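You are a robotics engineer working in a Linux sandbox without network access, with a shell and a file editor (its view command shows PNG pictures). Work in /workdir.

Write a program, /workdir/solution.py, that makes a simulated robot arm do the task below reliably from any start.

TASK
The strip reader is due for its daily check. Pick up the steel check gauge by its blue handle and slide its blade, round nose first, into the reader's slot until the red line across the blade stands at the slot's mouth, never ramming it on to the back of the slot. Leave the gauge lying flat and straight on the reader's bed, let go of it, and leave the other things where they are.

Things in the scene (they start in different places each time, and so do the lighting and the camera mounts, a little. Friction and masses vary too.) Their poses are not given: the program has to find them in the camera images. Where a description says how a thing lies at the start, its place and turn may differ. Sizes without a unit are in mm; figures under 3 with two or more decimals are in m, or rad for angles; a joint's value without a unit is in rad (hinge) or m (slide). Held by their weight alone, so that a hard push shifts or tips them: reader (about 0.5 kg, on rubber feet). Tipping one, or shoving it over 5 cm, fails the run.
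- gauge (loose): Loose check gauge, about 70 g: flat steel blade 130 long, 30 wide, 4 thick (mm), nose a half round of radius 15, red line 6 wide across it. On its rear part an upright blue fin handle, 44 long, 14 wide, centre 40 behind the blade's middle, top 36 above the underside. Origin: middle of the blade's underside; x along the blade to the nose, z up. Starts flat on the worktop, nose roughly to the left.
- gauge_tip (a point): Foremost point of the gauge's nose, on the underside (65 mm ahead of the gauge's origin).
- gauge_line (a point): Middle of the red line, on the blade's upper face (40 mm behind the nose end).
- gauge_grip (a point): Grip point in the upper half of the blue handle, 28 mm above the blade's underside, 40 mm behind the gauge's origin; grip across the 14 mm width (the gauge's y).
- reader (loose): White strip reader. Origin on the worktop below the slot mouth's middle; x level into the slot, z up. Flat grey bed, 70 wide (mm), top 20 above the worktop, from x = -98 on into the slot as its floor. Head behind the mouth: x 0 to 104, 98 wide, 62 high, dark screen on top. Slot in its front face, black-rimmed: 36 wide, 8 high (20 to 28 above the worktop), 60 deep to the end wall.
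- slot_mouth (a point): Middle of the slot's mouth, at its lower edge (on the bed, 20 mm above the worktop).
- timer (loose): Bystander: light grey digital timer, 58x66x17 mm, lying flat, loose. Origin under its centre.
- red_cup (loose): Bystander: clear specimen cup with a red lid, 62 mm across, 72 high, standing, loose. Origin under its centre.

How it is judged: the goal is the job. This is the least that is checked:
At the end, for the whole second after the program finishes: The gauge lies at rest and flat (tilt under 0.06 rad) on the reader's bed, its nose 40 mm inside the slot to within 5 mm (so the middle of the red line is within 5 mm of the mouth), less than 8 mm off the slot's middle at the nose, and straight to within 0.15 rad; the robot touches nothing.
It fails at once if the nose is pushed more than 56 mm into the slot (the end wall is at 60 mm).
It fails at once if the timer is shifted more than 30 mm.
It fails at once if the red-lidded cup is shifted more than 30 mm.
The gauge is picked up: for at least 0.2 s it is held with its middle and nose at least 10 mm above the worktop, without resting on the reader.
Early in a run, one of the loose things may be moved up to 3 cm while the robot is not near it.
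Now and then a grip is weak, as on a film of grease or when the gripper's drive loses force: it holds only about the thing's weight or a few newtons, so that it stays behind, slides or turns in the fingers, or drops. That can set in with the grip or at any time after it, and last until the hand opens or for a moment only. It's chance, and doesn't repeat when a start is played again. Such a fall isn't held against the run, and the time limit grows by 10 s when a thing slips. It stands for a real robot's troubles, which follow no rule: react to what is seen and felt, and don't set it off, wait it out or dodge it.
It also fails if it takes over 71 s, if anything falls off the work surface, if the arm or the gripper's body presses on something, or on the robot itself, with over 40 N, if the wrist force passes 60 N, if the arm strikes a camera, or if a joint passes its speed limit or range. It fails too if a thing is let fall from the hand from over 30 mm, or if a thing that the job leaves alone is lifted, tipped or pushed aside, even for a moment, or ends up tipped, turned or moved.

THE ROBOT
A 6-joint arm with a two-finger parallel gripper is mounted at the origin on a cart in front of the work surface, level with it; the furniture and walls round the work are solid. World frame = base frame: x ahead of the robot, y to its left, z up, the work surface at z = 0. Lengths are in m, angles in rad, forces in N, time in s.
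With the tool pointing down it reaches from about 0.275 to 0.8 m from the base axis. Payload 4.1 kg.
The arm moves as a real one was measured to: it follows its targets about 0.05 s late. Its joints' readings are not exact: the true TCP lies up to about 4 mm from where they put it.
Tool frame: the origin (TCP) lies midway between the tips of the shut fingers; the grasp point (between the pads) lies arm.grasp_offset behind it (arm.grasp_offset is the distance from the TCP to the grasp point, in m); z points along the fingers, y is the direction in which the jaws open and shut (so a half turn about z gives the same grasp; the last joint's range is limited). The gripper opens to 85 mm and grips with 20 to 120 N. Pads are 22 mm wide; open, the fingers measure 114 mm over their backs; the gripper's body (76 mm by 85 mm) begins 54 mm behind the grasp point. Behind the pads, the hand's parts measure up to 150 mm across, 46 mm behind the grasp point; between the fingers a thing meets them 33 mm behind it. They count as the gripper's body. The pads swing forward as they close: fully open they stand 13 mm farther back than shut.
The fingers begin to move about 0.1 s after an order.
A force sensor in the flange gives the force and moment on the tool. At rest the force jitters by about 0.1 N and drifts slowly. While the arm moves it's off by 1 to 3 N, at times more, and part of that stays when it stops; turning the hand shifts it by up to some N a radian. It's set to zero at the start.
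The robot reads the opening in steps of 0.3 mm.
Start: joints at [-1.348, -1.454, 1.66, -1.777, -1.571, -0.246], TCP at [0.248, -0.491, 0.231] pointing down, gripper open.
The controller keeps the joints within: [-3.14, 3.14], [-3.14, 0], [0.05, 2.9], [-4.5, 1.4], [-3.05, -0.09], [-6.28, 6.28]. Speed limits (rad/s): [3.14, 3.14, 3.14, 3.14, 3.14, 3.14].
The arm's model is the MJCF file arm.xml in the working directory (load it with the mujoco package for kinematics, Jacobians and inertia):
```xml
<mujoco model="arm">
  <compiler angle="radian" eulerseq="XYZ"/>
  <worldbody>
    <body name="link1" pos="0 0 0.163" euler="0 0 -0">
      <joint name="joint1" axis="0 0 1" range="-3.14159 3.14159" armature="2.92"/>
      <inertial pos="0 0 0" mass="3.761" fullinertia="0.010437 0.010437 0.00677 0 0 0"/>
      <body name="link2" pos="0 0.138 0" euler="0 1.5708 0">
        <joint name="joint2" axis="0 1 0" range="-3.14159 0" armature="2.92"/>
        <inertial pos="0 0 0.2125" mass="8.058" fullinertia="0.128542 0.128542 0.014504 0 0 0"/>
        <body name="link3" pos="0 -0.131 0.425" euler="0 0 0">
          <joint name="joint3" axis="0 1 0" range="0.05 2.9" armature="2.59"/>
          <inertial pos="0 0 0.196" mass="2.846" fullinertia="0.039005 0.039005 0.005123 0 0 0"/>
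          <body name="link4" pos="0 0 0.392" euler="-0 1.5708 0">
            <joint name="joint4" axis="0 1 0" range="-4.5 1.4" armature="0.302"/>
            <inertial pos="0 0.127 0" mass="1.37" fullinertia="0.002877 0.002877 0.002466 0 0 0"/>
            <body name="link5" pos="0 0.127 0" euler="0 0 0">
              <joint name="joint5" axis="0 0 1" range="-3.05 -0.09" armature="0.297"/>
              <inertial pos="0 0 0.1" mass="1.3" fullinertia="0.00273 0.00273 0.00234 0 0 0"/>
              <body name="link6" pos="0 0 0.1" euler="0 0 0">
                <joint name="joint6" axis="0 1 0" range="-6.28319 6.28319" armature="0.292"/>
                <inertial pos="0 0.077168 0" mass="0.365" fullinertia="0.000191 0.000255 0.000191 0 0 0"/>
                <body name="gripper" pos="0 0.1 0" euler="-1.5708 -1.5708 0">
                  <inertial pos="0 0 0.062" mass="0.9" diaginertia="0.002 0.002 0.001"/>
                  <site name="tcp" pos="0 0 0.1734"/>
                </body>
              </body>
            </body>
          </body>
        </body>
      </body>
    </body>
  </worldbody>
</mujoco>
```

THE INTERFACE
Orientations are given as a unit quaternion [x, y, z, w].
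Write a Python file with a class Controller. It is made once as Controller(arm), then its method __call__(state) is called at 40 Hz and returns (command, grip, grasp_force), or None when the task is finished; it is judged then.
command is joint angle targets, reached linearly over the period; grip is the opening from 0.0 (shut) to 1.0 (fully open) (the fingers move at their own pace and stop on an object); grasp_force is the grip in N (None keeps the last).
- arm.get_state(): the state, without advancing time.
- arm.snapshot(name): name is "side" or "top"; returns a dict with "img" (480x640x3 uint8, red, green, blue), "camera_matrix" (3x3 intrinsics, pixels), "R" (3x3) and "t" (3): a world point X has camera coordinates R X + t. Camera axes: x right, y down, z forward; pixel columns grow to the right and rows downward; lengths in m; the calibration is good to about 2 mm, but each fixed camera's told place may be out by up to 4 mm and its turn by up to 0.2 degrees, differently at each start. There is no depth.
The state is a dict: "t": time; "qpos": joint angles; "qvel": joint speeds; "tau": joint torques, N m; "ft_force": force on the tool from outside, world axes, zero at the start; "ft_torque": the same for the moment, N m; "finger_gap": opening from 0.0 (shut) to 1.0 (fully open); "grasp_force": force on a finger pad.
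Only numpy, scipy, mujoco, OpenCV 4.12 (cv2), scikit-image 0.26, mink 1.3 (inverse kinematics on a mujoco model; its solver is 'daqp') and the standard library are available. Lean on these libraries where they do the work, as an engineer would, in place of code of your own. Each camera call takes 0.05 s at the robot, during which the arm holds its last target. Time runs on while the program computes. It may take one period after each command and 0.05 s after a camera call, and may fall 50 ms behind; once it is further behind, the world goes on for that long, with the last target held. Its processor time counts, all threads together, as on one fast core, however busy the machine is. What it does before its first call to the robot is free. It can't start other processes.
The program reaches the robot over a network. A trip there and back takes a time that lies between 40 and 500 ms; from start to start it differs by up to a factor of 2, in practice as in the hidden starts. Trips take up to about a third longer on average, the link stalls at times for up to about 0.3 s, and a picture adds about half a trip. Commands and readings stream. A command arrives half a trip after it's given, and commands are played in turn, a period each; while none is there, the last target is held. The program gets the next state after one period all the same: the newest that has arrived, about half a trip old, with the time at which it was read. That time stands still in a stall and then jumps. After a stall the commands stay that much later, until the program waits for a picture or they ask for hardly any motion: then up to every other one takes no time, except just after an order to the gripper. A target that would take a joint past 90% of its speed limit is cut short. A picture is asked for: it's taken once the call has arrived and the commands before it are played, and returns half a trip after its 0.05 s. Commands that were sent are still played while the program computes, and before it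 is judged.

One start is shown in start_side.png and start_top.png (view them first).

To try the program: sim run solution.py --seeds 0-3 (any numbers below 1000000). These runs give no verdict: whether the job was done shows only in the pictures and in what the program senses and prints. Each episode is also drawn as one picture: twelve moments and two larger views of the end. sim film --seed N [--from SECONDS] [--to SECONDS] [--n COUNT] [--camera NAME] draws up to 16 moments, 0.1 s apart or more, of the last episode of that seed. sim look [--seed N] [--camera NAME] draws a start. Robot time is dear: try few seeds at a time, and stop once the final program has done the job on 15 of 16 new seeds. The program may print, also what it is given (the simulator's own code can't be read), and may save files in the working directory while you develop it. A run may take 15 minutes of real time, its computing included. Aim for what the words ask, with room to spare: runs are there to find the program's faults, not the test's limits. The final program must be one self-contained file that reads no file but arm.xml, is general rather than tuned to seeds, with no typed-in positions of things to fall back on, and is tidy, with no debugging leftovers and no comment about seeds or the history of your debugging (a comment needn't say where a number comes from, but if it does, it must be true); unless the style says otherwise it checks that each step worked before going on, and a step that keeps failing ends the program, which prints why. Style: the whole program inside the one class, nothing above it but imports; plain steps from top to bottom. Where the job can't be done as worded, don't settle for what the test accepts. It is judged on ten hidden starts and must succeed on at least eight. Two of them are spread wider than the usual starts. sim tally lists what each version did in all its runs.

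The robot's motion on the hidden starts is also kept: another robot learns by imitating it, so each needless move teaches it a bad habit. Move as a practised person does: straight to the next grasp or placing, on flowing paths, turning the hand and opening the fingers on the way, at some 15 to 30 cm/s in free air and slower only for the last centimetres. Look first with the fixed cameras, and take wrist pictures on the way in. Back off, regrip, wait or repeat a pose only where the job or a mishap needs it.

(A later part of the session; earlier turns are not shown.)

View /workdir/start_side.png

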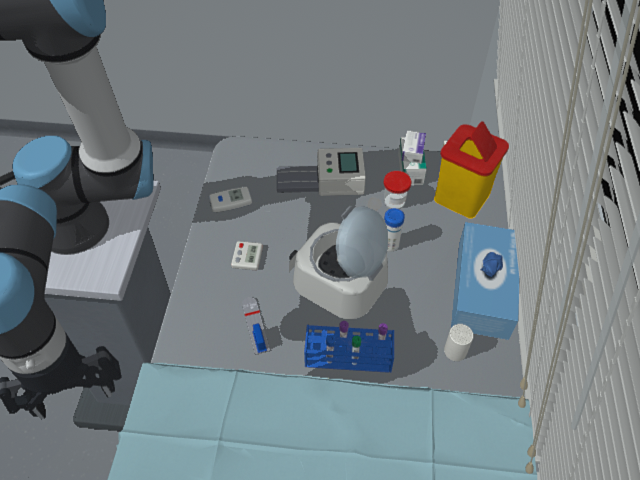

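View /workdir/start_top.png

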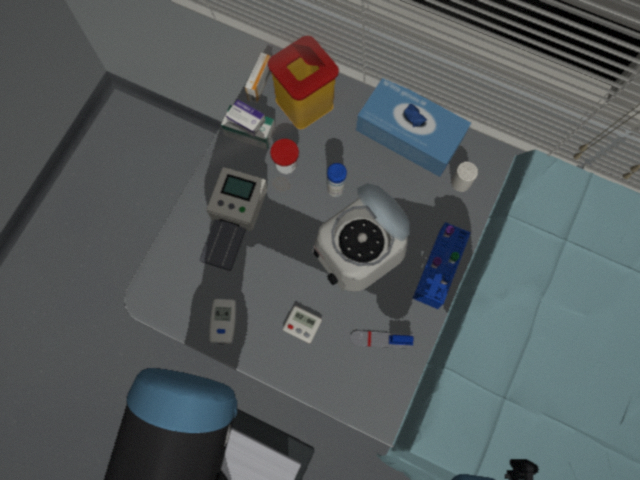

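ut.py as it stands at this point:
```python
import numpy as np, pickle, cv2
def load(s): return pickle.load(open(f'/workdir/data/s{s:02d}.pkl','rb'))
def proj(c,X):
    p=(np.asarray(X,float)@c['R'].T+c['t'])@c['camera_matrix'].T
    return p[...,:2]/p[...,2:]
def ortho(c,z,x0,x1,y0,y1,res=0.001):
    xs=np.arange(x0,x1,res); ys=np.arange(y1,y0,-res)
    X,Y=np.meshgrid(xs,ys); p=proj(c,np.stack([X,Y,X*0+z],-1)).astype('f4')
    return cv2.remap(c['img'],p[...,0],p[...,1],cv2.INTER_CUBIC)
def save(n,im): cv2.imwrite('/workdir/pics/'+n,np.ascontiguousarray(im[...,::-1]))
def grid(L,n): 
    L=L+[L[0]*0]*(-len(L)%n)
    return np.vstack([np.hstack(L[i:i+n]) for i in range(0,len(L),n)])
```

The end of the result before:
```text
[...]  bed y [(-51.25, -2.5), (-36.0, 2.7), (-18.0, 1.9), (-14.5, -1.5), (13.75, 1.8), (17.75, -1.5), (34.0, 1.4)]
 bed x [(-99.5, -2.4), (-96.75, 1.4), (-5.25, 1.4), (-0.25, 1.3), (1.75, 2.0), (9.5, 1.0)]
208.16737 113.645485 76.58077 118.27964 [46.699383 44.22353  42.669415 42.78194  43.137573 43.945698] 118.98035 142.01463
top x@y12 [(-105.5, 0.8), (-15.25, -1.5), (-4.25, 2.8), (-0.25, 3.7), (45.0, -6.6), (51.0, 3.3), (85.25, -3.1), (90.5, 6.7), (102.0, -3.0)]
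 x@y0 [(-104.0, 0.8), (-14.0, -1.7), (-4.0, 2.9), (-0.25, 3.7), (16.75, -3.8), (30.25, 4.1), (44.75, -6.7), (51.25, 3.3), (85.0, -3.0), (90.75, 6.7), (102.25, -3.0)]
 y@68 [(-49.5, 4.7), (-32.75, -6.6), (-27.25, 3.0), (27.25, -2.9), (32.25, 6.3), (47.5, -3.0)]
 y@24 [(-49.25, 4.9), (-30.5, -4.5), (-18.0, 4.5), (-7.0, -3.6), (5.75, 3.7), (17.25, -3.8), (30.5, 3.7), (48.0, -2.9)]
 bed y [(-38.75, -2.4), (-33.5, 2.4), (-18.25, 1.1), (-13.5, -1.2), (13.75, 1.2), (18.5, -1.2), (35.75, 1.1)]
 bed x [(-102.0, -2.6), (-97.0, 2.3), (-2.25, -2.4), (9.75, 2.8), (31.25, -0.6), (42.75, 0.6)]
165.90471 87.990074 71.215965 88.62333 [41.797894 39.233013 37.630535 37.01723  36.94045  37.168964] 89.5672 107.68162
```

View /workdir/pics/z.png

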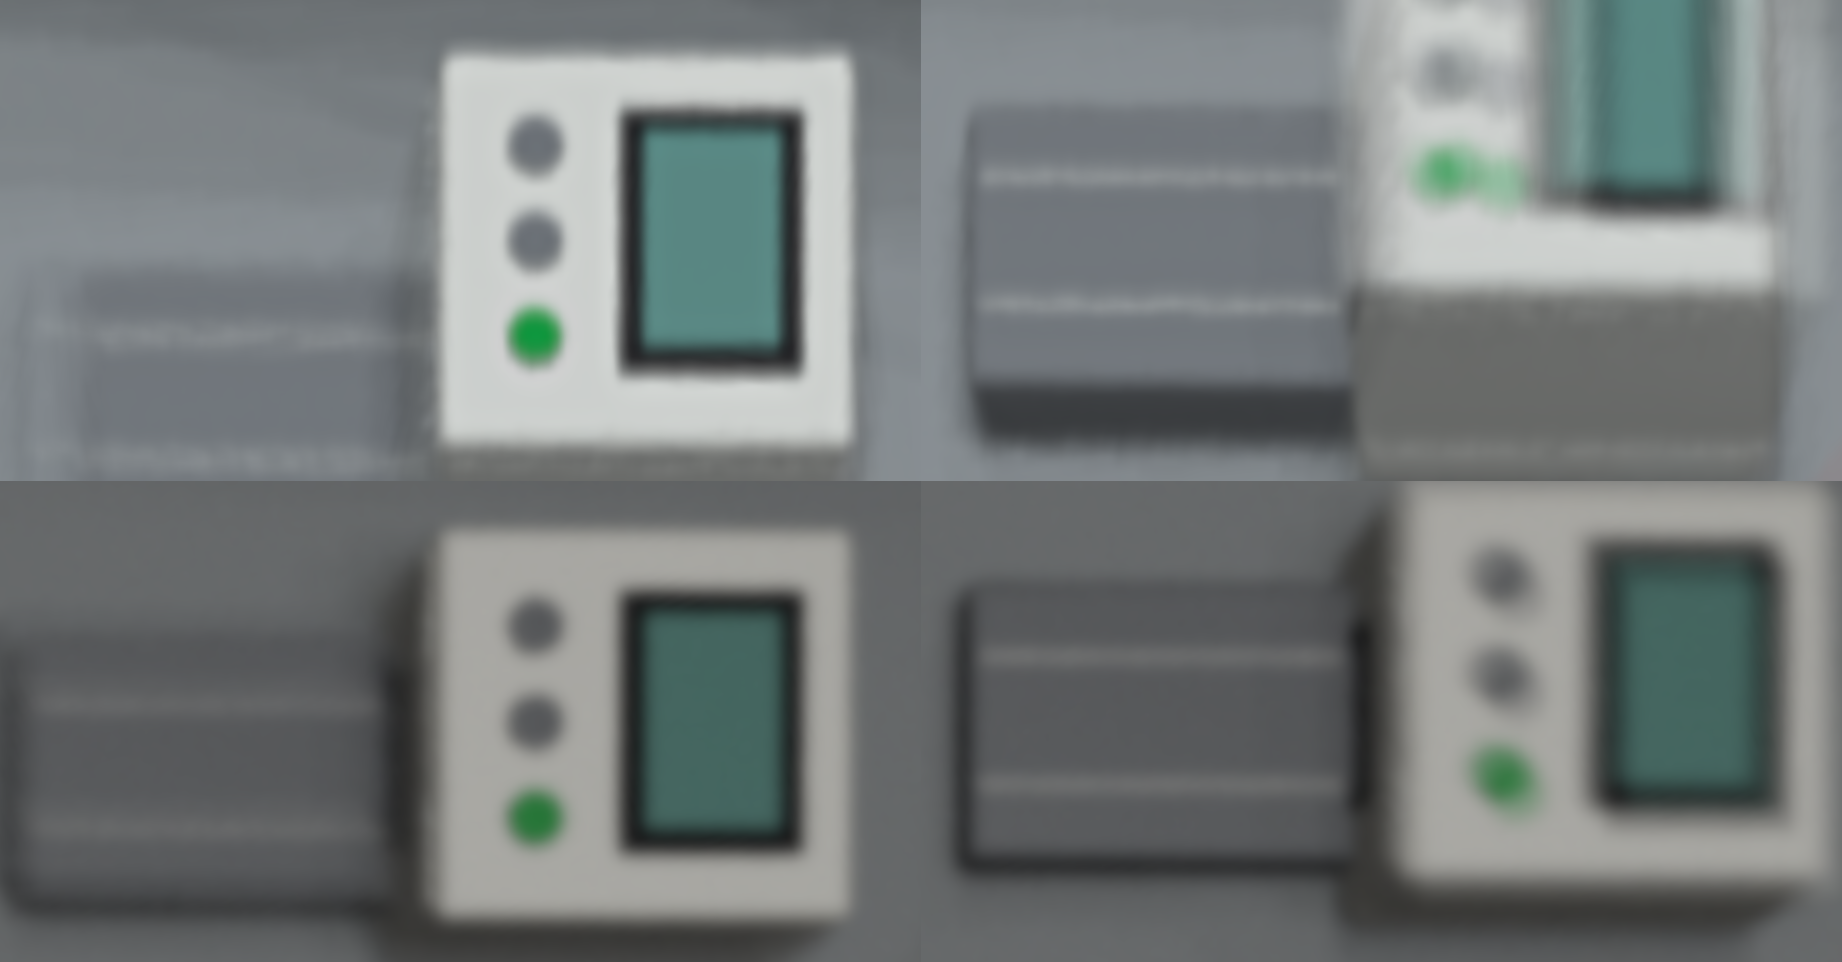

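```bash
cd /workdir; cat > solution.py <<'E'
import cv2
import mink
import mujoco
import numpy as np
from scipy.interpolate import BSpline
from skimage import measure


class Controller:
    DT = 0.025
    BED, HEAD = 0.020, 0.062
    DEPTH = 0.040
    BLADE = 0.004
    GRIP_TO_LINE, GRIP_TO_NOSE = 0.065, 0.105
    HANDLE_MID = 0.019
    TCP_HEIGHT = 0.012
    CARRY = 0.110
    OPEN, FORCE = 0.55, 40.0

    def __init__(self, arm):
        self.arm = arm
        self.model = mujoco.MjModel.from_xml_path("arm.xml")
        self.ik = mink.Configuration(self.model)
        self.fk = mink.Configuration(self.model)
        self.task = mink.FrameTask("tcp", "site", 1.0, 1.0)
        self.bias = {"side": np.zeros(3), "top": np.zeros(3)}
        self.grip = 1.0
        self.steps = self.job()

    def __call__(self, state):
        self.state = state
        return next(self.steps, None)

    def job(self):
        self.ik.update(self.state["qpos"])
        self.pose = self.measured()
        shots = [self.shoot(n) for n in ("side", "top")]
        readers = [self.find_reader(s) for s in shots]
        reader = np.mean(readers, 0)
        gs = [self.find_gauge(s, 0) for s in shots]
        print(readers, gs)
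        g = np.mean([a for a in gs if a is not None], 0)
        yaw = self.pose[3] + self.wrap(2 * (g[3] - self.pose[3])) / 2
        flip = yaw - g[3]
        self.grip = self.OPEN
        hover = np.r_[g[:2], 0.075, yaw]
        yield from self.move([hover + [0, 0, 0.10, 0], hover], 0.28)
        yield from self.hold(3)
        shots = [self.shoot(n) for n in ("side", "top")]
        print([self.find_gauge(s, 0) for s in shots], [self.find_reader(s) for s in shots])
        yield from self.move([np.r_[g[:2], self.TCP_HEIGHT, yaw]], 0.15)
        self.grip = 0.0
        yield from self.hold(35)
        z0 = self.measured()[2]
        print("gap", self.state["finger_gap"] * 85, self.state["grasp_force"], self.measured() - self.pose)
        ry = yaw + self.wrap(reader[2] + flip - yaw)
        ax = np.r_[np.cos(reader[2]), np.sin(reader[2]), 0, 0]
        at = lambda d, h: np.r_[reader[:2], self.TCP_HEIGHT + self.BED + h, ry] + ax * (d - self.GRIP_TO_NOSE)
        up = self.pose.copy(); up[2] = self.TCP_HEIGHT + self.CARRY + .02
        yield from self.move([up, at(-.035, self.CARRY), at(-0.035, 0.04)], 0.28)
        yield from self.hold(3)
        shots = [self.shoot(n) for n in ("side", "top")]
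        print([self.find_reader(s) for s in shots], self.find_lines(shots[0], .064), self.pose + ax * .065)
        yield from self.move([at(-.015, .02), at(-0.015, 0.006)], 0.1)
        f0 = self.state["ft_force"][2]
        for i in range(60):
            self.pose[2] -= 0.008 * self.DT
            yield self.command(self.pose)
            if self.state["ft_force"][2] - f0 > 4:
                break
        zc = self.measured()[2]
        print("touch", zc - z0, self.pose[2] - z0)
        self.pose[2] = zc + 0.0015
        yield from self.hold(6)
        shots = [self.shoot(n) for n in ("side", "top")]
        r = self.find_reader(shots[0])
        exp = (self.pose + ax * .065)[:2]
        line = min(self.find_lines(shots[0], .0255), key=lambda l: np.linalg.norm(l[0][:2] - exp))[0]
        print(r, line, exp)
        end = self.pose + np.r_[r[:2] - line[:2], 0, 0]
        yield from self.move([end - ax * .050, end - ax * .045, end], 0.05)
        yield from self.hold(6)
        shots = [self.shoot(n) for n in ("side", "top")]
        yield from self.move([self.pose - [0, 0, .001, 0]], 0.05)
        self.grip = self.OPEN
        yield from self.hold(16)
        yield from self.move([self.pose + [0, 0, .08, 0]], 0.2)
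        shots = [self.shoot(n) for n in ("side", "top")]
        print([self.find_reader(s) for s in shots], [self.find_gauge(s, .02) for s in shots])

    @staticmethod
    def wrap(a):
        return (a + np.pi) % (2 * np.pi) - np.pi

    def measured(self):
        self.fk.update(self.state["qpos"])
        tcp = self.fk.get_transform_frame_to_world("tcp", "site").as_matrix()
        return np.r_[tcp[:3, 3], np.arctan2(tcp[1, 0], tcp[0, 0])]

    def command(self, pose):
        self.pose = np.array(pose)
        turn = mink.SO3.from_rpy_radians(np.pi, 0.0, pose[3])
        self.task.set_target(mink.SE3.from_rotation_and_translation(turn, self.pose[:3]))
        for _ in range(2):
            self.ik.integrate_inplace(mink.solve_ik(self.ik, [self.task], 1.0, "daqp", 1e-9), 1.0)
        return self.ik.q, self.grip, self.FORCE

    def hold(self, n):
        for _ in range(n):
            yield self.command(self.pose)

    def move(self, points, speed):
        points = np.array([self.pose, *points])
        k = min(2, len(points) - 1)
        knots = np.r_[[0] * k, np.linspace(0, 1, len(points) - k + 1), [1] * k]
        path = BSpline(knots, points, k)(np.linspace(0, 1, 200))
        step = np.diff(path, axis=0) * [1, 1, 1, 0.17]
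        along = np.r_[0, np.cumsum(np.linalg.norm(step, axis=1))] + 1e-9 * np.arange(200)
        ramp = min(0.45, np.sqrt(along[-1] / 0.5) + .05)
        t = np.arange(0.5, max(along[-1] / speed + ramp, 2 * ramp) / self.DT + .5) * self.DT
        v = np.sin(np.pi / 2 * np.minimum(1, np.minimum(t, t[-1] + t[0] - t) / ramp)) ** 2
        for s in np.cumsum(v) / v.sum() * along[-1]:
            yield self.command([np.interp(s, along, c) for c in path.T])

    def shoot(self, name):
        shot = self.arm.snapshot(name)
        shot["name"] = name
        return shot

    @staticmethod
    def project(shot, points):
        p = (points @ shot["R"].T + shot["t"]) @ shot["camera_matrix"].T
        return p[..., :2] / p[..., 2:]

    @staticmethod
    def on_plane(shot, pixels, z):
        eye = -shot["R"].T @ shot["t"]
        pixels = np.asarray(pixels, float)
        rays = np.concatenate([pixels, np.ones_like(pixels[..., :1])], -1)
        rays = rays @ np.linalg.inv(shot["camera_matrix"]).T @ shot["R"]
        return eye + rays * (z - eye[2]) / rays[..., 2:]

    def blobs(self, shot, mask, z, least, most):
        return [r for r in measure.regionprops(measure.label(mask)) if least <= r.area <= most]

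    def find_lines(self, shot, z):
        img = shot["img"].astype(np.float32)
        red = img[..., 0] - np.maximum(img[..., 1], img[..., 2])
        out = []
        for r in self.blobs(shot, red > np.maximum(18, 0.2 * img[..., 0]), z, 12, 130):
            pts = self.on_plane(shot, r.coords[:, ::-1], z)
            w = red[tuple(r.coords.T)]
            var, axes = np.linalg.eigh(np.cov(pts[:, :2].T, aweights=w))
            width, length = np.sqrt(12 * np.abs(var))
            if 0.02 < length < 0.04 and width < 0.012:
                out.append((np.average(pts, 0, w), axes[:, 1], length))
        return out

    def find_gauge(self, shot, z):
        img = shot["img"].astype(np.float32)
        blue = (img[..., 2] - img[..., 0] > np.maximum(18, 0.35 * img[..., 2])) & (img[..., 1] < 0.75 * img[..., 2])
        handles = [self.on_plane(shot, r.centroid[::-1], z + self.HANDLE_MID) for r in self.blobs(shot, blue, z, 100, 700)]
        for line, across, _ in self.find_lines(shot, z + self.BLADE):
            for h in handles:
                d = (line - h)[:2]
                n = np.linalg.norm(d)
                if abs(n - self.GRIP_TO_LINE) < 0.01 and abs(across @ d / n) < 0.3:
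                    return np.r_[line[:2] - d / n * self.GRIP_TO_LINE, n, np.arctan2(d[1], d[0])]

    def find_reader(self, shot):
        hue, sat, val = cv2.split(cv2.cvtColor(shot["img"], cv2.COLOR_RGB2HSV))
        spots = lambda m, a, b: [self.on_plane(shot, r.centroid[::-1], self.HEAD) for r in self.blobs(shot, m & (val > 25), 0, a, b)]
        for b in spots((hue > 50) & (hue < 76) & (sat > 110), 7, 80):
            for s in spots((hue > 70) & (hue < 95) & (sat > 50) & (sat < 150), 150, 800):
                d = s - b
                if abs(np.linalg.norm(d) - 0.050) < 0.007:
                    yaw = np.arctan2(d[1], d[0]) - np.arctan2(0.024, 0.044)
                    return self.fit_reader(shot, np.r_[s[0] - .068 * np.cos(yaw), s[1] - .068 * np.sin(yaw), yaw])

    def fit_reader(self, shot, pose):
        res, corner = 0.001, np.array([0.010, -0.041])
        x, y = np.meshgrid(corner[0] + res * np.arange(87), corner[1] + res * np.arange(83))
        inside = lambda d: np.clip(0.5 + d / res, 0, 1)
        box = lambda a, b: inside(np.minimum(a - abs(x - 0.0683), b - abs(y)))
        face = 1 - 0.85 * box(0.0227, 0.0325) + 0.4 * box(0.0173, 0.0272)
        for at in (-0.024, 0.0, 0.024):
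            face -= 0.55 * inside(0.0068 - np.hypot(x - 0.0241, y - at))
        face = cv2.GaussianBlur(face.astype(np.float32), (0, 0), 1.5)
        grey = cv2.cvtColor(shot["img"], cv2.COLOR_RGB2GRAY).astype(np.float32)
        for _ in range(2):
            c, s = np.cos(pose[2]), np.sin(pose[2])
            world = np.stack([pose[0] + c * x - s * y, pose[1] + s * x + c * y, np.full_like(x, self.HEAD)], -1)
            seen = cv2.remap(grey, self.project(shot, world).astype(np.float32), None, cv2.INTER_LINEAR)
            score, warp = cv2.findTransformECC(face, seen, np.eye(2, 3, dtype=np.float32), cv2.MOTION_EUCLIDEAN, (3, 30, 1e-5), None, 1)
            d = warp @ np.r_[-corner / res, 1] * res + corner
            pose = pose + [c * d[0] - s * d[1], s * d[0] + c * d[1], np.arctan2(warp[1, 0], warp[0, 0])]
        return pose
E
cat > devtail.py <<'E'

import pickle, time
np.set_printoptions(precision=4, suppress=True, linewidth=200)
Base = Controller
class Controller(Base):
    def __init__(self, arm):
        super().__init__(arm); self.log=[]; self.shots=[]; self.tag='%d'%(time.time_ns()//10**6)
    def shoot(self, name):
        s=super().shoot(name); self.shots.append(dict(s,time=self.state['t'],pose=self.pose.copy(),n=len(self.log))); return s
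    def __call__(self, st):
        try: out=super().__call__(st)
        except Exception:
            import traceback; print(traceback.format_exc()); out=None
        self.log.append(np.r_[st['t'],self.pose,self.measured(),st['ft_force'],st['ft_torque'],st['finger_gap']*85,st['grasp_force'],self.grip])
        if out is None:
            pickle.dump((np.array(self.log),self.shots),open('/workdir/data/r%s.pkl'%self.tag,'wb')); print('LOG',self.tag)
        return out
E
cat > go.sh <<'E'
#!/bin/bash
cd /workdir; cat solution.py devtail.py $2 > dev.py; sim run dev.py --seeds $1 | tee last.log
python - <<'P'
import re,os
for blk in open('/workdir/last.log').read().split('\nseed ' ):
    m=re.search(r'(\d+):',blk); t=re.search(r'LOG (\d+)',blk)
    if m and t: os.rename(f'/workdir/data/r{t[1]}.pkl',f'/workdir/data/run{m[1]}.pkl')
P
E
chmod +x go.sh
python - <<'E'
from ut import *; import time
from solution import Controller
np.set_printoptions(precision=4, suppress=True, linewidth=200)
C=Controller(None)
for s in range(16):
    d=load(s); t=time.time()
    r=[C.find_reader(d[n]) for n in('side','top')]; g=[C.find_gauge(d[n],0) for n in('side','top')]
    print(s,g[0],g[1],(g[0]-g[1])*1000,(r[0]-r[1])*1000,round(time.time()-t,3))
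E
python -c "import matplotlib; print('mpl')"
```

```text
0 [ 0.4295 -0.0135  0.0661  0.8656] [ 0.4334 -0.0147  0.067   0.8512] [-3.9442  1.1675 -0.8587 14.3697] [-6.3464  2.4817  3.7019] 0.133
1 [ 0.4128 -0.0702  0.0625 -1.0347] [ 0.4078 -0.0637  0.0649 -1.0354] [ 5.0095 -6.4867 -2.3881  0.6308] [ 5.205  -6.9284  5.3115] 0.139
2 [0.4729 0.027  0.0682 1.9458] [0.4735 0.0241 0.0668 1.9288] [-0.5461  2.8337  1.4637 16.9843] [-2.8899  3.9591  4.2176] 0.121
3 [ 0.4359  0.0784  0.0638 -0.6405] [ 0.433   0.0785  0.0657 -0.6392] [ 2.885  -0.1406 -1.8979 -1.2975] [ 2.7243 -1.2886 -1.5195] 0.194
4 [0.5023 0.0443 0.0671 2.2299] [0.5008 0.0462 0.0649 2.2312] [ 1.5275 -1.8546  2.1796 -1.3045] [ 1.0659 -0.585   6.1948] 0.248
5 [ 0.4583 -0.2501  0.0658  3.1295] [ 0.459  -0.2488  0.0636 -3.1305] [  -0.735    -1.3245    2.1802 6260.0713] [-1.6528  4.1517  3.4603] 0.103
6 [ 0.4412 -0.1593  0.0675  1.5146] [ 0.4364 -0.1634  0.0657  1.4965] [ 4.8     4.1343  1.7508 18.0721] [ 3.674   4.1161 -1.109 ] 0.241
7 [ 0.4228 -0.0943  0.0663  1.0077] [ 0.4248 -0.0935  0.0669  0.984 ] [-1.984  -0.8222 -0.6717 23.6848] [-3.9247 -0.0342  0.3427] 0.115
8 [ 0.3864 -0.2033  0.0663  0.9149] [ 0.3838 -0.1981  0.0663  0.8962] [ 2.6229 -5.2525  0.0299 18.7075] [ 1.0955 -4.6674 -2.0975] 0.118
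9 [ 0.4582 -0.195   0.0685  1.8692] [ 0.4657 -0.1964  0.0646  1.8585] [-7.5173  1.3815  3.9189 10.7456] [-10.5948   2.2717   7.5023] 0.17
10 [ 0.5245  0.0962  0.0647 -2.6234] [ 0.5272  0.0919  0.063  -2.6221] [-2.7012  4.2788  1.6692 -1.352 ] [-3.2672  6.2688  1.3332] 0.182
11 [ 0.4031 -0.2469  0.0672  1.4446] [ 0.3941 -0.2485  0.0648  1.4121] [ 8.9476  1.6041  2.393  32.4463] [5.242  4.5559 3.1514] 0.148
12 [0.4296 0.0528 0.0655 0.5263] [0.4342 0.0552 0.0672 0.5344] [-4.5417 -2.4082 -1.7107 -8.0684] [-5.6563 -1.2807  4.1847] 0.142
13 [0.4967 0.0742 0.0651 0.1984] [0.5025 0.0724 0.0669 0.1763] [-5.8118  1.7743 -1.7987 22.1709] [-5.7649  2.2646  0.7336] 0.105
14 [ 0.4067 -0.2127  0.0668  1.3215] [ 0.4036 -0.2044  0.0654  1.2916] [ 3.1151 -8.2544  1.4243 29.9374] [ 0.6808 -8.496   1.528 ] 0.193
15 [ 0.4658 -0.2011  0.0633 -1.8852] [ 0.4652 -0.1994  0.0651 -1.8663] [  0.632   -1.7147  -1.7493 -18.973 ] [-0.7494 -1.5924 -4.1327] 0.142
Traceback (most recent call last):
  File "<string>", line 1, in <module>
    import matplotlib; print('mpl')
    ^^^^^^^^^^^^^^^^^
ModuleNotFoundError: No module named 'matplotlib'
```

```bash
cd /workdir; ./go.sh 4; ls pics
```

```text
seed 4: ran (15.8 s, 0.15 s of it while the program computed)
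  peaks (forces smoothed over 0.04 s; joint_speed as a share of its limit): {'wrist_N': 10.93, 'joint_speed': 0.53}
  printed:
    [array([ 0.4859,  0.2143, -0.0076]), array([ 0.4848,  0.2149, -0.0138])] [array([0.5023, 0.0443, 0.0671, 2.2299]), array([0.5008, 0.0462, 0.0649, 2.2312])]
    [None, None] [None, array([ 0.4848,  0.2149, -0.014 ])]
    gap 13.13817330210773 41.608280539512634 [ 0.0001 -0.      0.0001 -0.    ]
    [array([ 0.4859,  0.2143, -0.0077]), array([ 0.4849,  0.2149, -0.0145])] [(array([0.4027, 0.2119, 0.064 ]), array([0.0252, 0.9997]), np.float64(0.03213480768936691))] [ 0.4104  0.2154  0.072  -3.1523]
    touch 0.020630193207059833 0.019264068895742836
    [ 0.4859  0.2143 -0.0076] [0.4226 0.2133 0.0255] [0.4304 0.2152]
    [array([ 0.4859,  0.2143, -0.008 ]), array([ 0.4849,  0.2148, -0.0138])] [None, None]
    LOG 1799215294781
seed 4 drawn, picture: /workdir/pics/film_22_4.png
1 run
film_22_4.png
look_1.png
look_2.png
look_3.png
o_side.png
o_top.png
z.png
z2.png
```

View /workdir/pics/film_22_4.png

```bash
cd /workdir; cat > show.py <<'E'
import sys
from ut import *
def shots(s,half=60,sc=3):
    log,S=pickle.load(open(f'data/run{s}.pkl','rb')); L=[]
    for c in S[2:]:
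        u,v=proj(c,c['pose'][:3]*[1,1,.7]+[.02,0,0]).astype(int)
        im=cv2.resize(cv2.getRectSubPix(c['img'],(2*half,2*half),(float(u)+.5,float(v)+.5)),None,fx=sc,fy=sc,interpolation=cv2.INTER_NEAREST)
        cv2.putText(im,f"{s} {c['name']} {c['time']:.1f}",(5,20),0,.6,(255,255,0),2); L.append(im)
    return L
if __name__=='__main__':
    save('z.png',grid(sum([shots(s) for s in sys.argv[1:]],[]),5))
E
python show.py 4; python - <<'E'
from ut import *
np.set_printoptions(precision=2, suppress=True, linewidth=200,threshold=99999)
log,S=pickle.load(open('data/run4.pkl','rb'))
print([c['n'] for c in S])
for i,r in enumerate(log):
    if i%6==0 or S[6]['n']-36<i<S[6]['n']+6: print(i,'%.3f'%r[0],r[1:4]*1000,(r[5:8]-r[1:4])*1000,r[9:12],r[12:15],r[15:17])
E
```

View /workdir/pics/z.png

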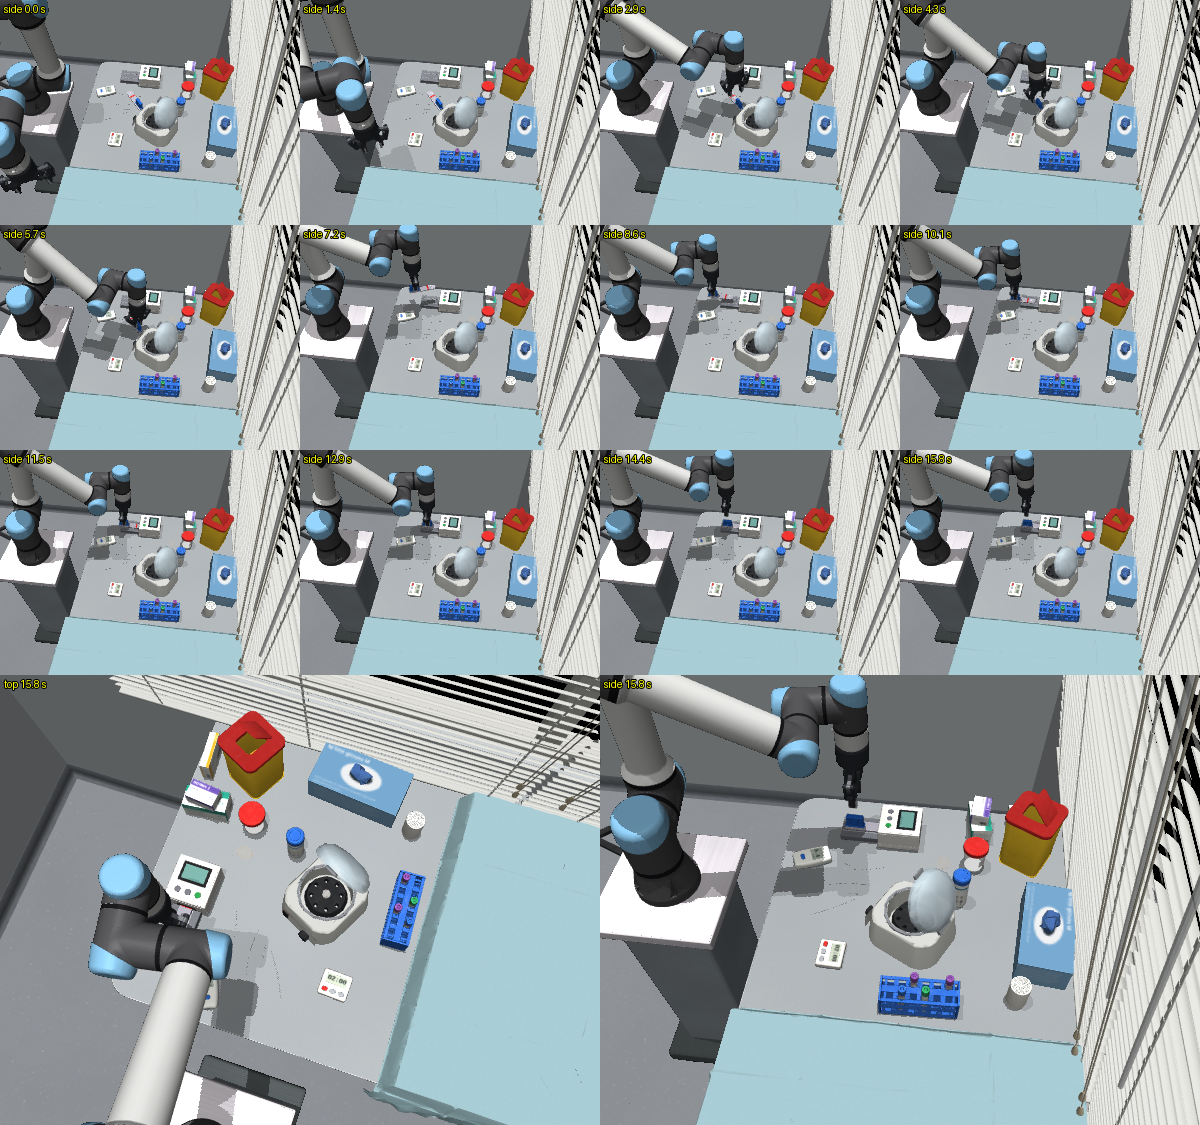

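```text
[0, 0, 112, 112, 279, 279, 348, 348, 421, 421, 481, 481]
0 0.000 [ 248.5  -490.63  231.3 ] [-0.01 -0.01  0.  ] [0. 0. 0.] [ 0.   -0.    0.01] [85.12  0.  ]
6 0.533 [ 250.87 -485.62  230.77] [-2.35 -5.01  0.53] [-0.17 -0.09 -0.  ] [-0.01  0.01 -0.01] [85.12  0.  ]
12 0.692 [ 261.19 -463.76  228.42] [-10.65 -22.46   2.32] [-0.53 -0.8   0.12] [-0.12  0.06 -0.01] [71.71  0.  ]
18 0.842 [ 277.99 -428.18  224.38] [-18.47 -39.     4.26] [ 0.08 -0.74  0.17] [-0.14  0.07 -0.01] [50.09  0.  ]
24 0.983 [ 295.67 -390.74  219.85] [-20.69 -43.79   5.19] [ 0.27 -0.41  0.  ] [ 0.    0.   -0.01] [46.8  0. ]
30 1.142 [ 313.33 -353.34  214.99] [-19.6  -41.54   5.39] [-0.14  0.64  0.05] [0.01 0.   0.01] [46.8  0. ]
36 1.292 [ 330.97 -315.97  209.75] [-20.13 -42.67   6.02] [-0.17 -0.7  -0.54] [-0.15  0.1  -0.  ] [46.8  0. ]
42 1.442 [ 348.59 -278.66  204.08] [-20.53 -43.54   6.58] [ 1.23 -0.06 -0.62] [ 0.01 -0.01 -0.01] [46.8  0. ]
48 1.583 [ 366.18 -241.41  197.9 ] [-21.46 -45.51   7.5 ] [ 0.46 -0.65 -0.18] [-0.01 -0.01 -0.  ] [46.8  0. ]
54 1.742 [ 383.73 -204.25  191.12] [-20.43 -43.34   7.88] [ 0.41 -0.49 -0.56] [-0.01 -0.01 -0.01] [46.8  0. ]
60 1.883 [ 401.22 -167.21  183.61] [-21.34 -45.27   9.11] [ 0.88 -0.3   0.36] [-0.01 -0.01 -0.  ] [46.8  0. ]
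66 2.042 [ 418.64 -130.32  175.16] [-20.28 -43.03   9.74] [ 0.28 -0.53  0.34] [-0.01 -0.01 -0.01] [46.8  0. ]
72 2.192 [435.94 -93.69 165.51] [-20.13 -42.76  11.19] [ 0.2  -0.48  0.31] [-0.01 -0.01  0.  ] [46.8  0. ]
78 2.333 [453.05 -57.44 154.18] [-20.89 -44.34  13.64] [ 0.08  0.05 -0.29] [ 0.   -0.02 -0.01] [46.8  0. ]
84 2.492 [469.82 -21.93 140.33] [-19.54 -41.51  15.92] [ 0.37 -0.84  0.28] [ 0.01 -0.01  0.  ] [46.8  0. ]
90 2.642 [485.81  11.93 122.15] [-18.67 -39.69  20.77] [ 0.14 -0.2   1.32] [-0.   -0.02  0.01] [46.8  0. ]
96 2.792 [498.13  38.01  97.65] [-14.77 -31.53  28.04] [ 0.09 -0.13  0.46] [ 0.02 -0.04  0.  ] [46.8  0. ]
102 2.925 [501.46  45.08  78.58] [ -5.88 -12.63  26.33] [1.3  1.87 1.34] [ 0.16 -0.08  0.  ] [46.8  0. ]
108 3.083 [501.55  45.25  75.  ] [-0.49 -0.33  6.21] [ 0.65  0.61 -1.38] [ 0.07 -0.05 -0.01] [46.8  0. ]
114 3.617 [501.55  45.25  74.7 ] [-0.   0.   0.3] [ 0.88 -0.18  0.23] [-0.   -0.03  0.  ] [46.8  0. ]
120 3.775 [501.55  45.25  67.66] [ 0.04 -0.01  7.1 ] [0.78 0.01 0.92] [ 0.01 -0.04 -0.  ] [46.8  0. ]
126 3.917 [501.55  45.25  49.11] [ 0.11 -0.01 20.5 ] [0.18 0.14 0.78] [ 0.01 -0.02 -0.  ] [46.8  0. ]
132 3.967 [501.55  45.25  27.46] [ 0.22 -0.02 37.96] [ 0.47 -0.61  0.57] [ 0.01 -0.01 -0.  ] [46.8  0. ]
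138 4.225 [501.55  45.25  14.36] [-0.09  0.01 34.54] [ 1.05 -0.32  0.5 ] [ 0.01 -0.03  0.  ] [46.8  0. ]
144 4.375 [501.55  45.25  12.  ] [ 0.17 -0.01 21.44] [ 0.35 -0.1  -0.31] [ 0.   -0.01 -0.01] [46.8  0. ]
150 4.517 [501.55  45.25  12.  ] [-0.2   0.02  5.23] [ 0.28  0.05 -0.58] [ 0.   -0.03  0.  ] [46.8  0. ]
156 4.675 [501.55  45.25  12.  ] [-0.15  0.01 -0.13] [ 0.52 -0.05 -0.06] [ 0.01 -0.03  0.01] [46.8  0. ]
162 4.825 [501.55  45.25  12.  ] [-0.01  0.   -0.03] [ 0.72 -0.24  0.15] [ 0.01 -0.04  0.01] [37.22  0.  ]
168 4.975 [501.55  45.25  12.  ] [0.02 0.   0.01] [ 0.69 -0.15  0.21] [ 0.07 -0.09 -0.  ] [14.78  0.17]
174 5.125 [501.55  45.25  12.  ] [ 0.14 -0.01  0.13] [0.77 0.03 1.69] [ 0.04 -0.11 -0.01] [13.14 41.61]
180 5.275 [501.55  45.25  12.01] [ 0.15 -0.01  0.12] [ 0.74 -0.05  1.63] [ 0.05 -0.1  -0.01] [13.14 41.61]
186 5.425 [501.51  45.29  17.58] [ 0.19 -0.05 -5.43] [1.03 0.06 0.99] [ 0.04 -0.17 -0.01] [13.14 41.59]
192 5.558 [500.4   46.51  41.61] [  0.86  -1.21 -26.67] [ 0.59  0.25 -2.41] [-0.02 -0.04  0.  ] [13.14 41.19]
198 5.717 [494.74  52.7   77.41] [  5.64  -6.57 -41.51] [ 0.99 -0.88 -1.27] [-0.05 -0.09 -0.01] [13.14 41.2 ]
204 5.867 [484.17  64.27 105.73] [ 11.88 -13.08 -34.33] [ 0.57 -0.95 -1.11] [-0.07 -0.09 -0.01] [13.14 41.2 ]
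210 6.017 [471.05  78.61 123.71] [ 15.85 -17.29 -23.32] [ 0.92 -0.07  0.15] [-0.04 -0.08 -0.01] [13.14 41.17]
216 6.175 [456.96  94.03 134.24] [ 16.46 -17.93 -12.84] [ 0.39  0.93 -1.35] [ 0.   -0.03 -0.01] [13.14 41.15]
222 6.317 [442.51 109.83 139.78] [ 17.63 -19.27  -7.37] [-0.43  0.44 -0.62] [ 0.01 -0.02 -0.01] [13.14 41.14]
228 6.467 [427.95 125.76 141.89] [ 17.79 -19.44  -2.98] [-0.59  0.52 -1.62] [ 0.02 -0.01 -0.  ] [13.14 41.13]
234 6.625 [413.37 141.71 141.69] [ 16.99 -18.59   0.03] [ 0.05  2.1  -0.96] [ 0.04 -0.02 -0.01] [13.14 41.13]
240 6.775 [398.8  157.65 139.91] [ 16.97 -18.58   1.89] [-0.29  2.58 -1.8 ] [ 0.07 -0.01 -0.01] [13.14 41.13]
246 6.917 [384.28 173.53 135.94] [ 17.71 -19.4    4.47] [ 0.58  3.37 -0.23] [ 0.09 -0.01 -0.  ] [13.14 41.13]
252 7.075 [369.94 189.22 128.5 ] [ 16.73 -18.31   8.26] [ 0.22  2.69 -0.5 ] [ 0.09 -0.01  0.  ] [13.14 41.13]
258 7.225 [356.25 204.19 114.48] [ 16.06 -17.54  15.55] [ 0.7   3.08 -0.66] [ 0.11 -0.03 -0.  ] [13.14 41.13]
264 7.375 [347.01 214.31  90.7 ] [ 11.52 -12.47  26.78] [ 0.93  3.25 -0.51] [ 0.14 -0.02  0.01] [13.14 41.14]
270 7.517 [345.41 216.06  74.1 ] [ 2.96 -3.13 22.35] [ 0.42  3.99 -0.56] [0.21 0.05 0.02] [13.14 41.13]
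276 7.667 [345.39 216.08  72.  ] [-0.34 -0.09  4.04] [ 1.89  4.27 -2.12] [ 0.13 -0.    0.02] [13.14 41.12]
282 8.208 [345.86 216.07  71.52] [-0.54 -0.01  0.42] [ 2.24  4.2  -1.07] [ 0.13 -0.06  0.02] [13.14 41.13]
288 8.350 [351.19 216.02  65.85] [-5.57  0.02  5.84] [ 1.79  4.15 -0.79] [ 0.13 -0.03  0.03] [13.14 41.13]
294 8.500 [359.73 215.92  54.59] [-9.79  0.15 12.74] [ 0.7   3.88 -0.46] [0.13 0.   0.02] [13.14 41.14]
300 8.650 [364.85 215.87  42.74] [-6.46  0.08 13.91] [ 2.09  3.62 -0.78] [ 0.12 -0.06  0.02] [13.14 41.14]
306 8.808 [365.39 215.86  38.08] [-0.91 -0.04  5.7 ] [ 2.27  3.57 -1.09] [ 0.11 -0.12  0.02] [13.14 41.14]
312 8.958 [365.39 215.86  37.2 ] [-0.18 -0.07  0.84] [ 2.1   3.7  -0.91] [ 0.12 -0.06  0.02] [13.14 41.14]
313 8.975 [365.39 215.86  37.  ] [-0.18 -0.06  0.9 ] [ 1.91  3.58 -0.95] [ 0.12 -0.05  0.02] [13.14 41.14]
314 9.000 [365.39 215.86  36.8 ] [-0.17 -0.06  1.01] [ 2.02  3.62 -0.99] [ 0.12 -0.06  0.02] [13.14 41.14]
315 9.025 [365.39 215.86  36.6 ] [-0.14 -0.04  1.18] [ 1.7  4.  -0.6] [ 0.13 -0.05  0.02] [13.14 41.14]
316 9.058 [365.39 215.86  36.4 ] [-0.08 -0.02  1.26] [ 1.83  3.81 -0.46] [ 0.13 -0.05  0.02] [13.14 41.14]
317 9.083 [365.39 215.86  36.2 ] [-0.06 -0.02  1.31] [ 1.97  3.89 -0.37] [ 0.13 -0.05  0.03] [13.14 41.14]
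318 9.108 [365.39 215.86  36.  ] [-0.06 -0.01  1.33] [ 2.06  3.74 -0.39] [ 0.13 -0.06  0.02] [13.14 41.14]
319 9.133 [365.39 215.86  35.8 ] [-0.06 -0.01  1.34] [ 2.11  3.86 -0.36] [ 0.14 -0.05  0.02] [13.14 41.14]
320 9.158 [365.39 215.86  35.6 ] [-0.06 -0.02  1.33] [ 1.8   3.97 -0.42] [ 0.13 -0.06  0.02] [13.14 41.14]
321 9.183 [365.39 215.86  35.4 ] [-0.07 -0.02  1.34] [ 1.61  4.03 -0.42] [ 0.14 -0.05  0.01] [13.14 41.14]
322 9.208 [365.39 215.86  35.2 ] [-0.07 -0.02  1.34] [ 1.82  4.06 -0.03] [ 0.14 -0.05  0.02] [13.14 41.14]
323 9.233 [365.39 215.86  35.  ] [-0.06 -0.02  1.34] [ 2.17  3.83 -0.23] [ 0.14 -0.05  0.03] [13.14 41.14]
324 9.258 [365.39 215.86  34.8 ] [-0.07 -0.02  1.34] [ 1.86  3.86 -0.23] [ 0.13 -0.04  0.02] [13.14 41.14]
325 9.267 [365.39 215.86  34.6 ] [-0.06 -0.01  1.48] [ 1.99  3.75 -0.51] [ 0.12 -0.05  0.02] [13.14 41.14]
326 9.308 [365.39 215.86  34.4 ] [-0.07 -0.02  1.34] [ 1.72  3.65 -0.45] [ 0.12 -0.05  0.01] [13.14 41.14]
327 9.333 [365.39 215.86  34.2 ] [-0.07 -0.02  1.34] [ 2.05  3.79 -0.47] [ 0.12 -0.06  0.02] [13.14 41.14]
328 9.358 [365.39 215.86  34.  ] [-0.06 -0.02  1.34] [ 2.04  3.71 -0.35] [ 0.12 -0.05  0.03] [13.14 41.14]
329 9.375 [365.39 215.86  33.8 ] [-0.06 -0.01  1.41] [ 1.78  3.87 -0.32] [ 0.12 -0.04  0.02] [13.14 41.14]
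330 9.408 [365.39 215.86  33.6 ] [-0.07 -0.02  1.34] [ 1.76  4.05 -0.43] [ 0.13 -0.05  0.03] [13.14 41.14]
331 9.433 [365.39 215.86  33.4 ] [-0.07 -0.02  1.34] [ 1.6   4.16 -0.74] [ 0.12 -0.04  0.03] [13.14 41.14]
332 9.458 [365.39 215.86  33.2 ] [-0.07 -0.02  1.34] [ 1.72  3.52 -0.28] [ 0.12 -0.05  0.03] [13.14 41.14]
333 9.483 [365.39 215.86  33.  ] [-0.06 -0.01  1.34] [ 1.99  3.66 -0.29] [ 0.13 -0.06  0.01] [13.14 41.14]
334 9.508 [365.39 215.86  32.8 ] [-0.07 -0.02  1.34] [ 1.8   3.72 -0.24] [ 0.13 -0.05  0.03] [13.14 41.14]
335 9.525 [365.39 215.86  32.6 ] [-0.07 -0.02  1.4 ] [ 2.05  3.56 -0.37] [ 0.13 -0.05  0.03] [13.14 41.14]
336 9.558 [365.39 215.86  32.4 ] [-0.07 -0.02  1.34] [ 1.81  3.62 -0.41] [ 0.13 -0.06  0.03] [13.14 41.14]
337 9.575 [365.39 215.86  32.2 ] [-0.06 -0.02  1.41] [ 1.87  3.44 -0.14] [ 0.12 -0.05  0.03] [13.14 41.15]
338 9.592 [365.39 215.86  32.  ] [-0.06 -0.01  1.48] [1.4  3.5  0.14] [ 0.11 -0.08  0.02] [13.14 41.23]
339 9.625 [365.39 215.86  31.8 ] [-0.02 -0.    1.45] [1.67 3.58 1.39] [ 0.1  -0.12  0.  ] [13.14 41.39]
340 9.650 [365.39 215.86  31.6 ] [0.03 0.   1.48] [1.63 3.5  2.02] [ 0.1  -0.16  0.01] [13.14 41.5 ]
341 9.675 [365.39 215.86  31.4 ] [0.08 0.01 1.52] [1.61 3.7  2.64] [ 0.1  -0.17  0.02] [13.14 41.6 ]
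342 9.700 [365.39 215.86  34.27] [ 0.13  0.02 -1.5 ] [1.21 3.66 3.35] [ 0.09 -0.2   0.01] [13.14 41.7 ]
343 9.733 [365.39 215.86  34.27] [ 0.19  0.04 -1.71] [0.92 3.48 4.22] [ 0.07 -0.24  0.02] [13.14 41.83]
344 9.750 [365.39 215.86  34.27] [ 0.23  0.04 -1.81] [0.98 3.71 4.86] [ 0.07 -0.25  0.01] [13.14 41.9 ]
345 9.783 [365.39 215.86  34.27] [ 0.3   0.04 -2.02] [0.3  2.94 7.27] [-0.09 -0.11 -0.02] [13.14 42.29]
346 9.800 [365.39 215.86  34.27] [ 0.35  0.04 -2.1 ] [-0.35  3.04 11.46] [-0.07  0.08 -0.02] [13.14 42.74]
347 9.833 [365.39 215.86  34.27] [ 0.51  0.09 -2.15] [-0.14  3.46 13.9 ] [-0.04  0.11  0.  ] [13.14 43.16]
348 9.858 [365.39 215.86  34.27] [ 0.36  0.03 -1.54] [2.2  2.78 0.27] [ 0.02 -0.45  0.03] [13.14 41.46]
349 10.275 [365.41 215.87  34.27] [-0.09 -0.02 -0.06] [ 1.5   4.12 -0.84] [ 0.13 -0.05  0.03] [13.14 41.14]
350 10.300 [365.49 215.87  34.27] [-0.16 -0.03 -0.06] [ 1.76  4.01 -0.99] [ 0.14 -0.06  0.02] [13.14 41.14]
351 10.333 [365.62 215.89  34.27] [-0.3  -0.04 -0.06] [ 1.37  3.71 -0.77] [ 0.13 -0.04  0.02] [13.14 41.14]
352 10.350 [365.84 215.92  34.27] [-0.52 -0.07 -0.06] [ 2.05  4.   -1.09] [ 0.13 -0.03  0.03] [13.14 41.14]
353 10.375 [366.16 215.95  34.27] [-0.84 -0.11 -0.06] [ 1.87  3.98 -0.77] [ 0.13 -0.06  0.03] [13.14 41.14]
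354 10.408 [366.59 216.    34.27] [-1.26 -0.15 -0.06] [ 1.51  3.98 -1.1 ] [ 0.12 -0.05  0.02] [13.14 41.14]
360 10.550 [371.56 216.56  34.27] [-5.33 -0.6  -0.06] [ 1.5   3.91 -0.78] [ 0.12 -0.01  0.02] [13.14 41.14]
366 10.708 [378.89 217.27  34.27] [-8.51 -0.83 -0.11] [ 1.47  3.75 -1.09] [0.12 0.01 0.02] [13.14 41.14]
372 10.842 [386.37 217.32  34.27] [-9.63 -0.24 -0.04] [ 1.65  3.4  -0.86] [ 0.13 -0.05  0.02] [13.14 41.14]
378 11.000 [393.86 217.24  34.27] [-9.21  0.1  -0.06] [ 1.98  3.98 -0.92] [ 0.13 -0.05  0.03] [13.14 41.14]
384 11.150 [401.34 217.16  34.27] [-9.21  0.09 -0.06] [ 1.76  3.71 -0.74] [ 0.12 -0.03  0.02] [13.14 41.14]
390 11.292 [408.83 217.08  34.27] [-9.63  0.09 -0.06] [ 1.56  3.98 -0.97] [ 0.12 -0.04  0.03] [13.14 41.14]
396 11.458 [416.32 217.    34.27] [-8.79  0.08 -0.06] [ 1.89  3.85 -0.78] [ 0.13 -0.05  0.02] [13.14 41.14]
402 11.608 [423.52 216.92  34.27] [-8.51  0.08 -0.07] [ 1.56  3.91 -0.88] [ 0.13 -0.03  0.02] [13.14 41.14]
408 11.750 [427.86 216.88  34.27] [-5.89  0.05 -0.07] [ 1.98  3.94 -1.  ] [ 0.12 -0.07  0.02] [13.14 41.14]
414 11.900 [428.64 216.87  34.27] [-1.44 -0.01 -0.06] [ 1.8   3.45 -0.75] [ 0.12 -0.08  0.02] [13.14 41.14]
420 12.050 [428.64 216.87  34.27] [-0.05 -0.02 -0.08] [ 1.83  3.76 -0.79] [ 0.12 -0.06  0.02] [13.14 41.14]
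426 12.592 [428.64 216.87  33.36] [-0.07 -0.01  0.84] [ 1.86  3.87 -0.74] [ 0.13 -0.05  0.03] [13.14 41.14]
432 12.750 [428.64 216.87  33.27] [-0.05 -0.01  0.18] [ 1.42  3.81 -0.34] [ 0.12 -0.06  0.03] [13.14 41.15]
438 12.892 [428.64 216.87  33.27] [0.01 0.   0.  ] [1.79 3.92 0.01] [ 0.11 -0.06  0.03] [14.51  0.  ]
444 13.042 [428.64 216.87  33.27] [-0.  0. -0.] [1.89 3.65 0.3 ] [ 0.12 -0.07  0.02] [36.4  0. ]
450 13.200 [428.64 216.87  35.56] [-0.    0.   -2.29] [1.92 3.67 0.28] [ 0.12 -0.06  0.02] [46.8  0. ]
456 13.350 [428.64 216.87  48.89] [ -0.12  -0.03 -14.02] [ 1.33  4.04 -0.29] [ 0.14 -0.06  0.02] [46.8  0. ]
462 13.483 [428.64 216.87  73.27] [ -0.22  -0.06 -28.67] [ 1.58  3.86 -0.89] [ 0.11 -0.07  0.02] [46.8  0. ]
468 13.650 [428.64 216.87  97.64] [  0.05   0.01 -28.25] [ 1.79  3.92 -1.31] [ 0.13 -0.1   0.02] [46.8  0. ]
474 13.792 [428.64 216.87 110.97] [  0.08   0.02 -18.08] [1.84 3.31 0.24] [ 0.13 -0.08  0.03] [46.8  0. ]
480 13.950 [428.64 216.87 113.27] [ 0.21  0.06 -3.38] [1.7  3.81 0.49] [ 0.13 -0.06  0.02] [46.8  0. ]
```

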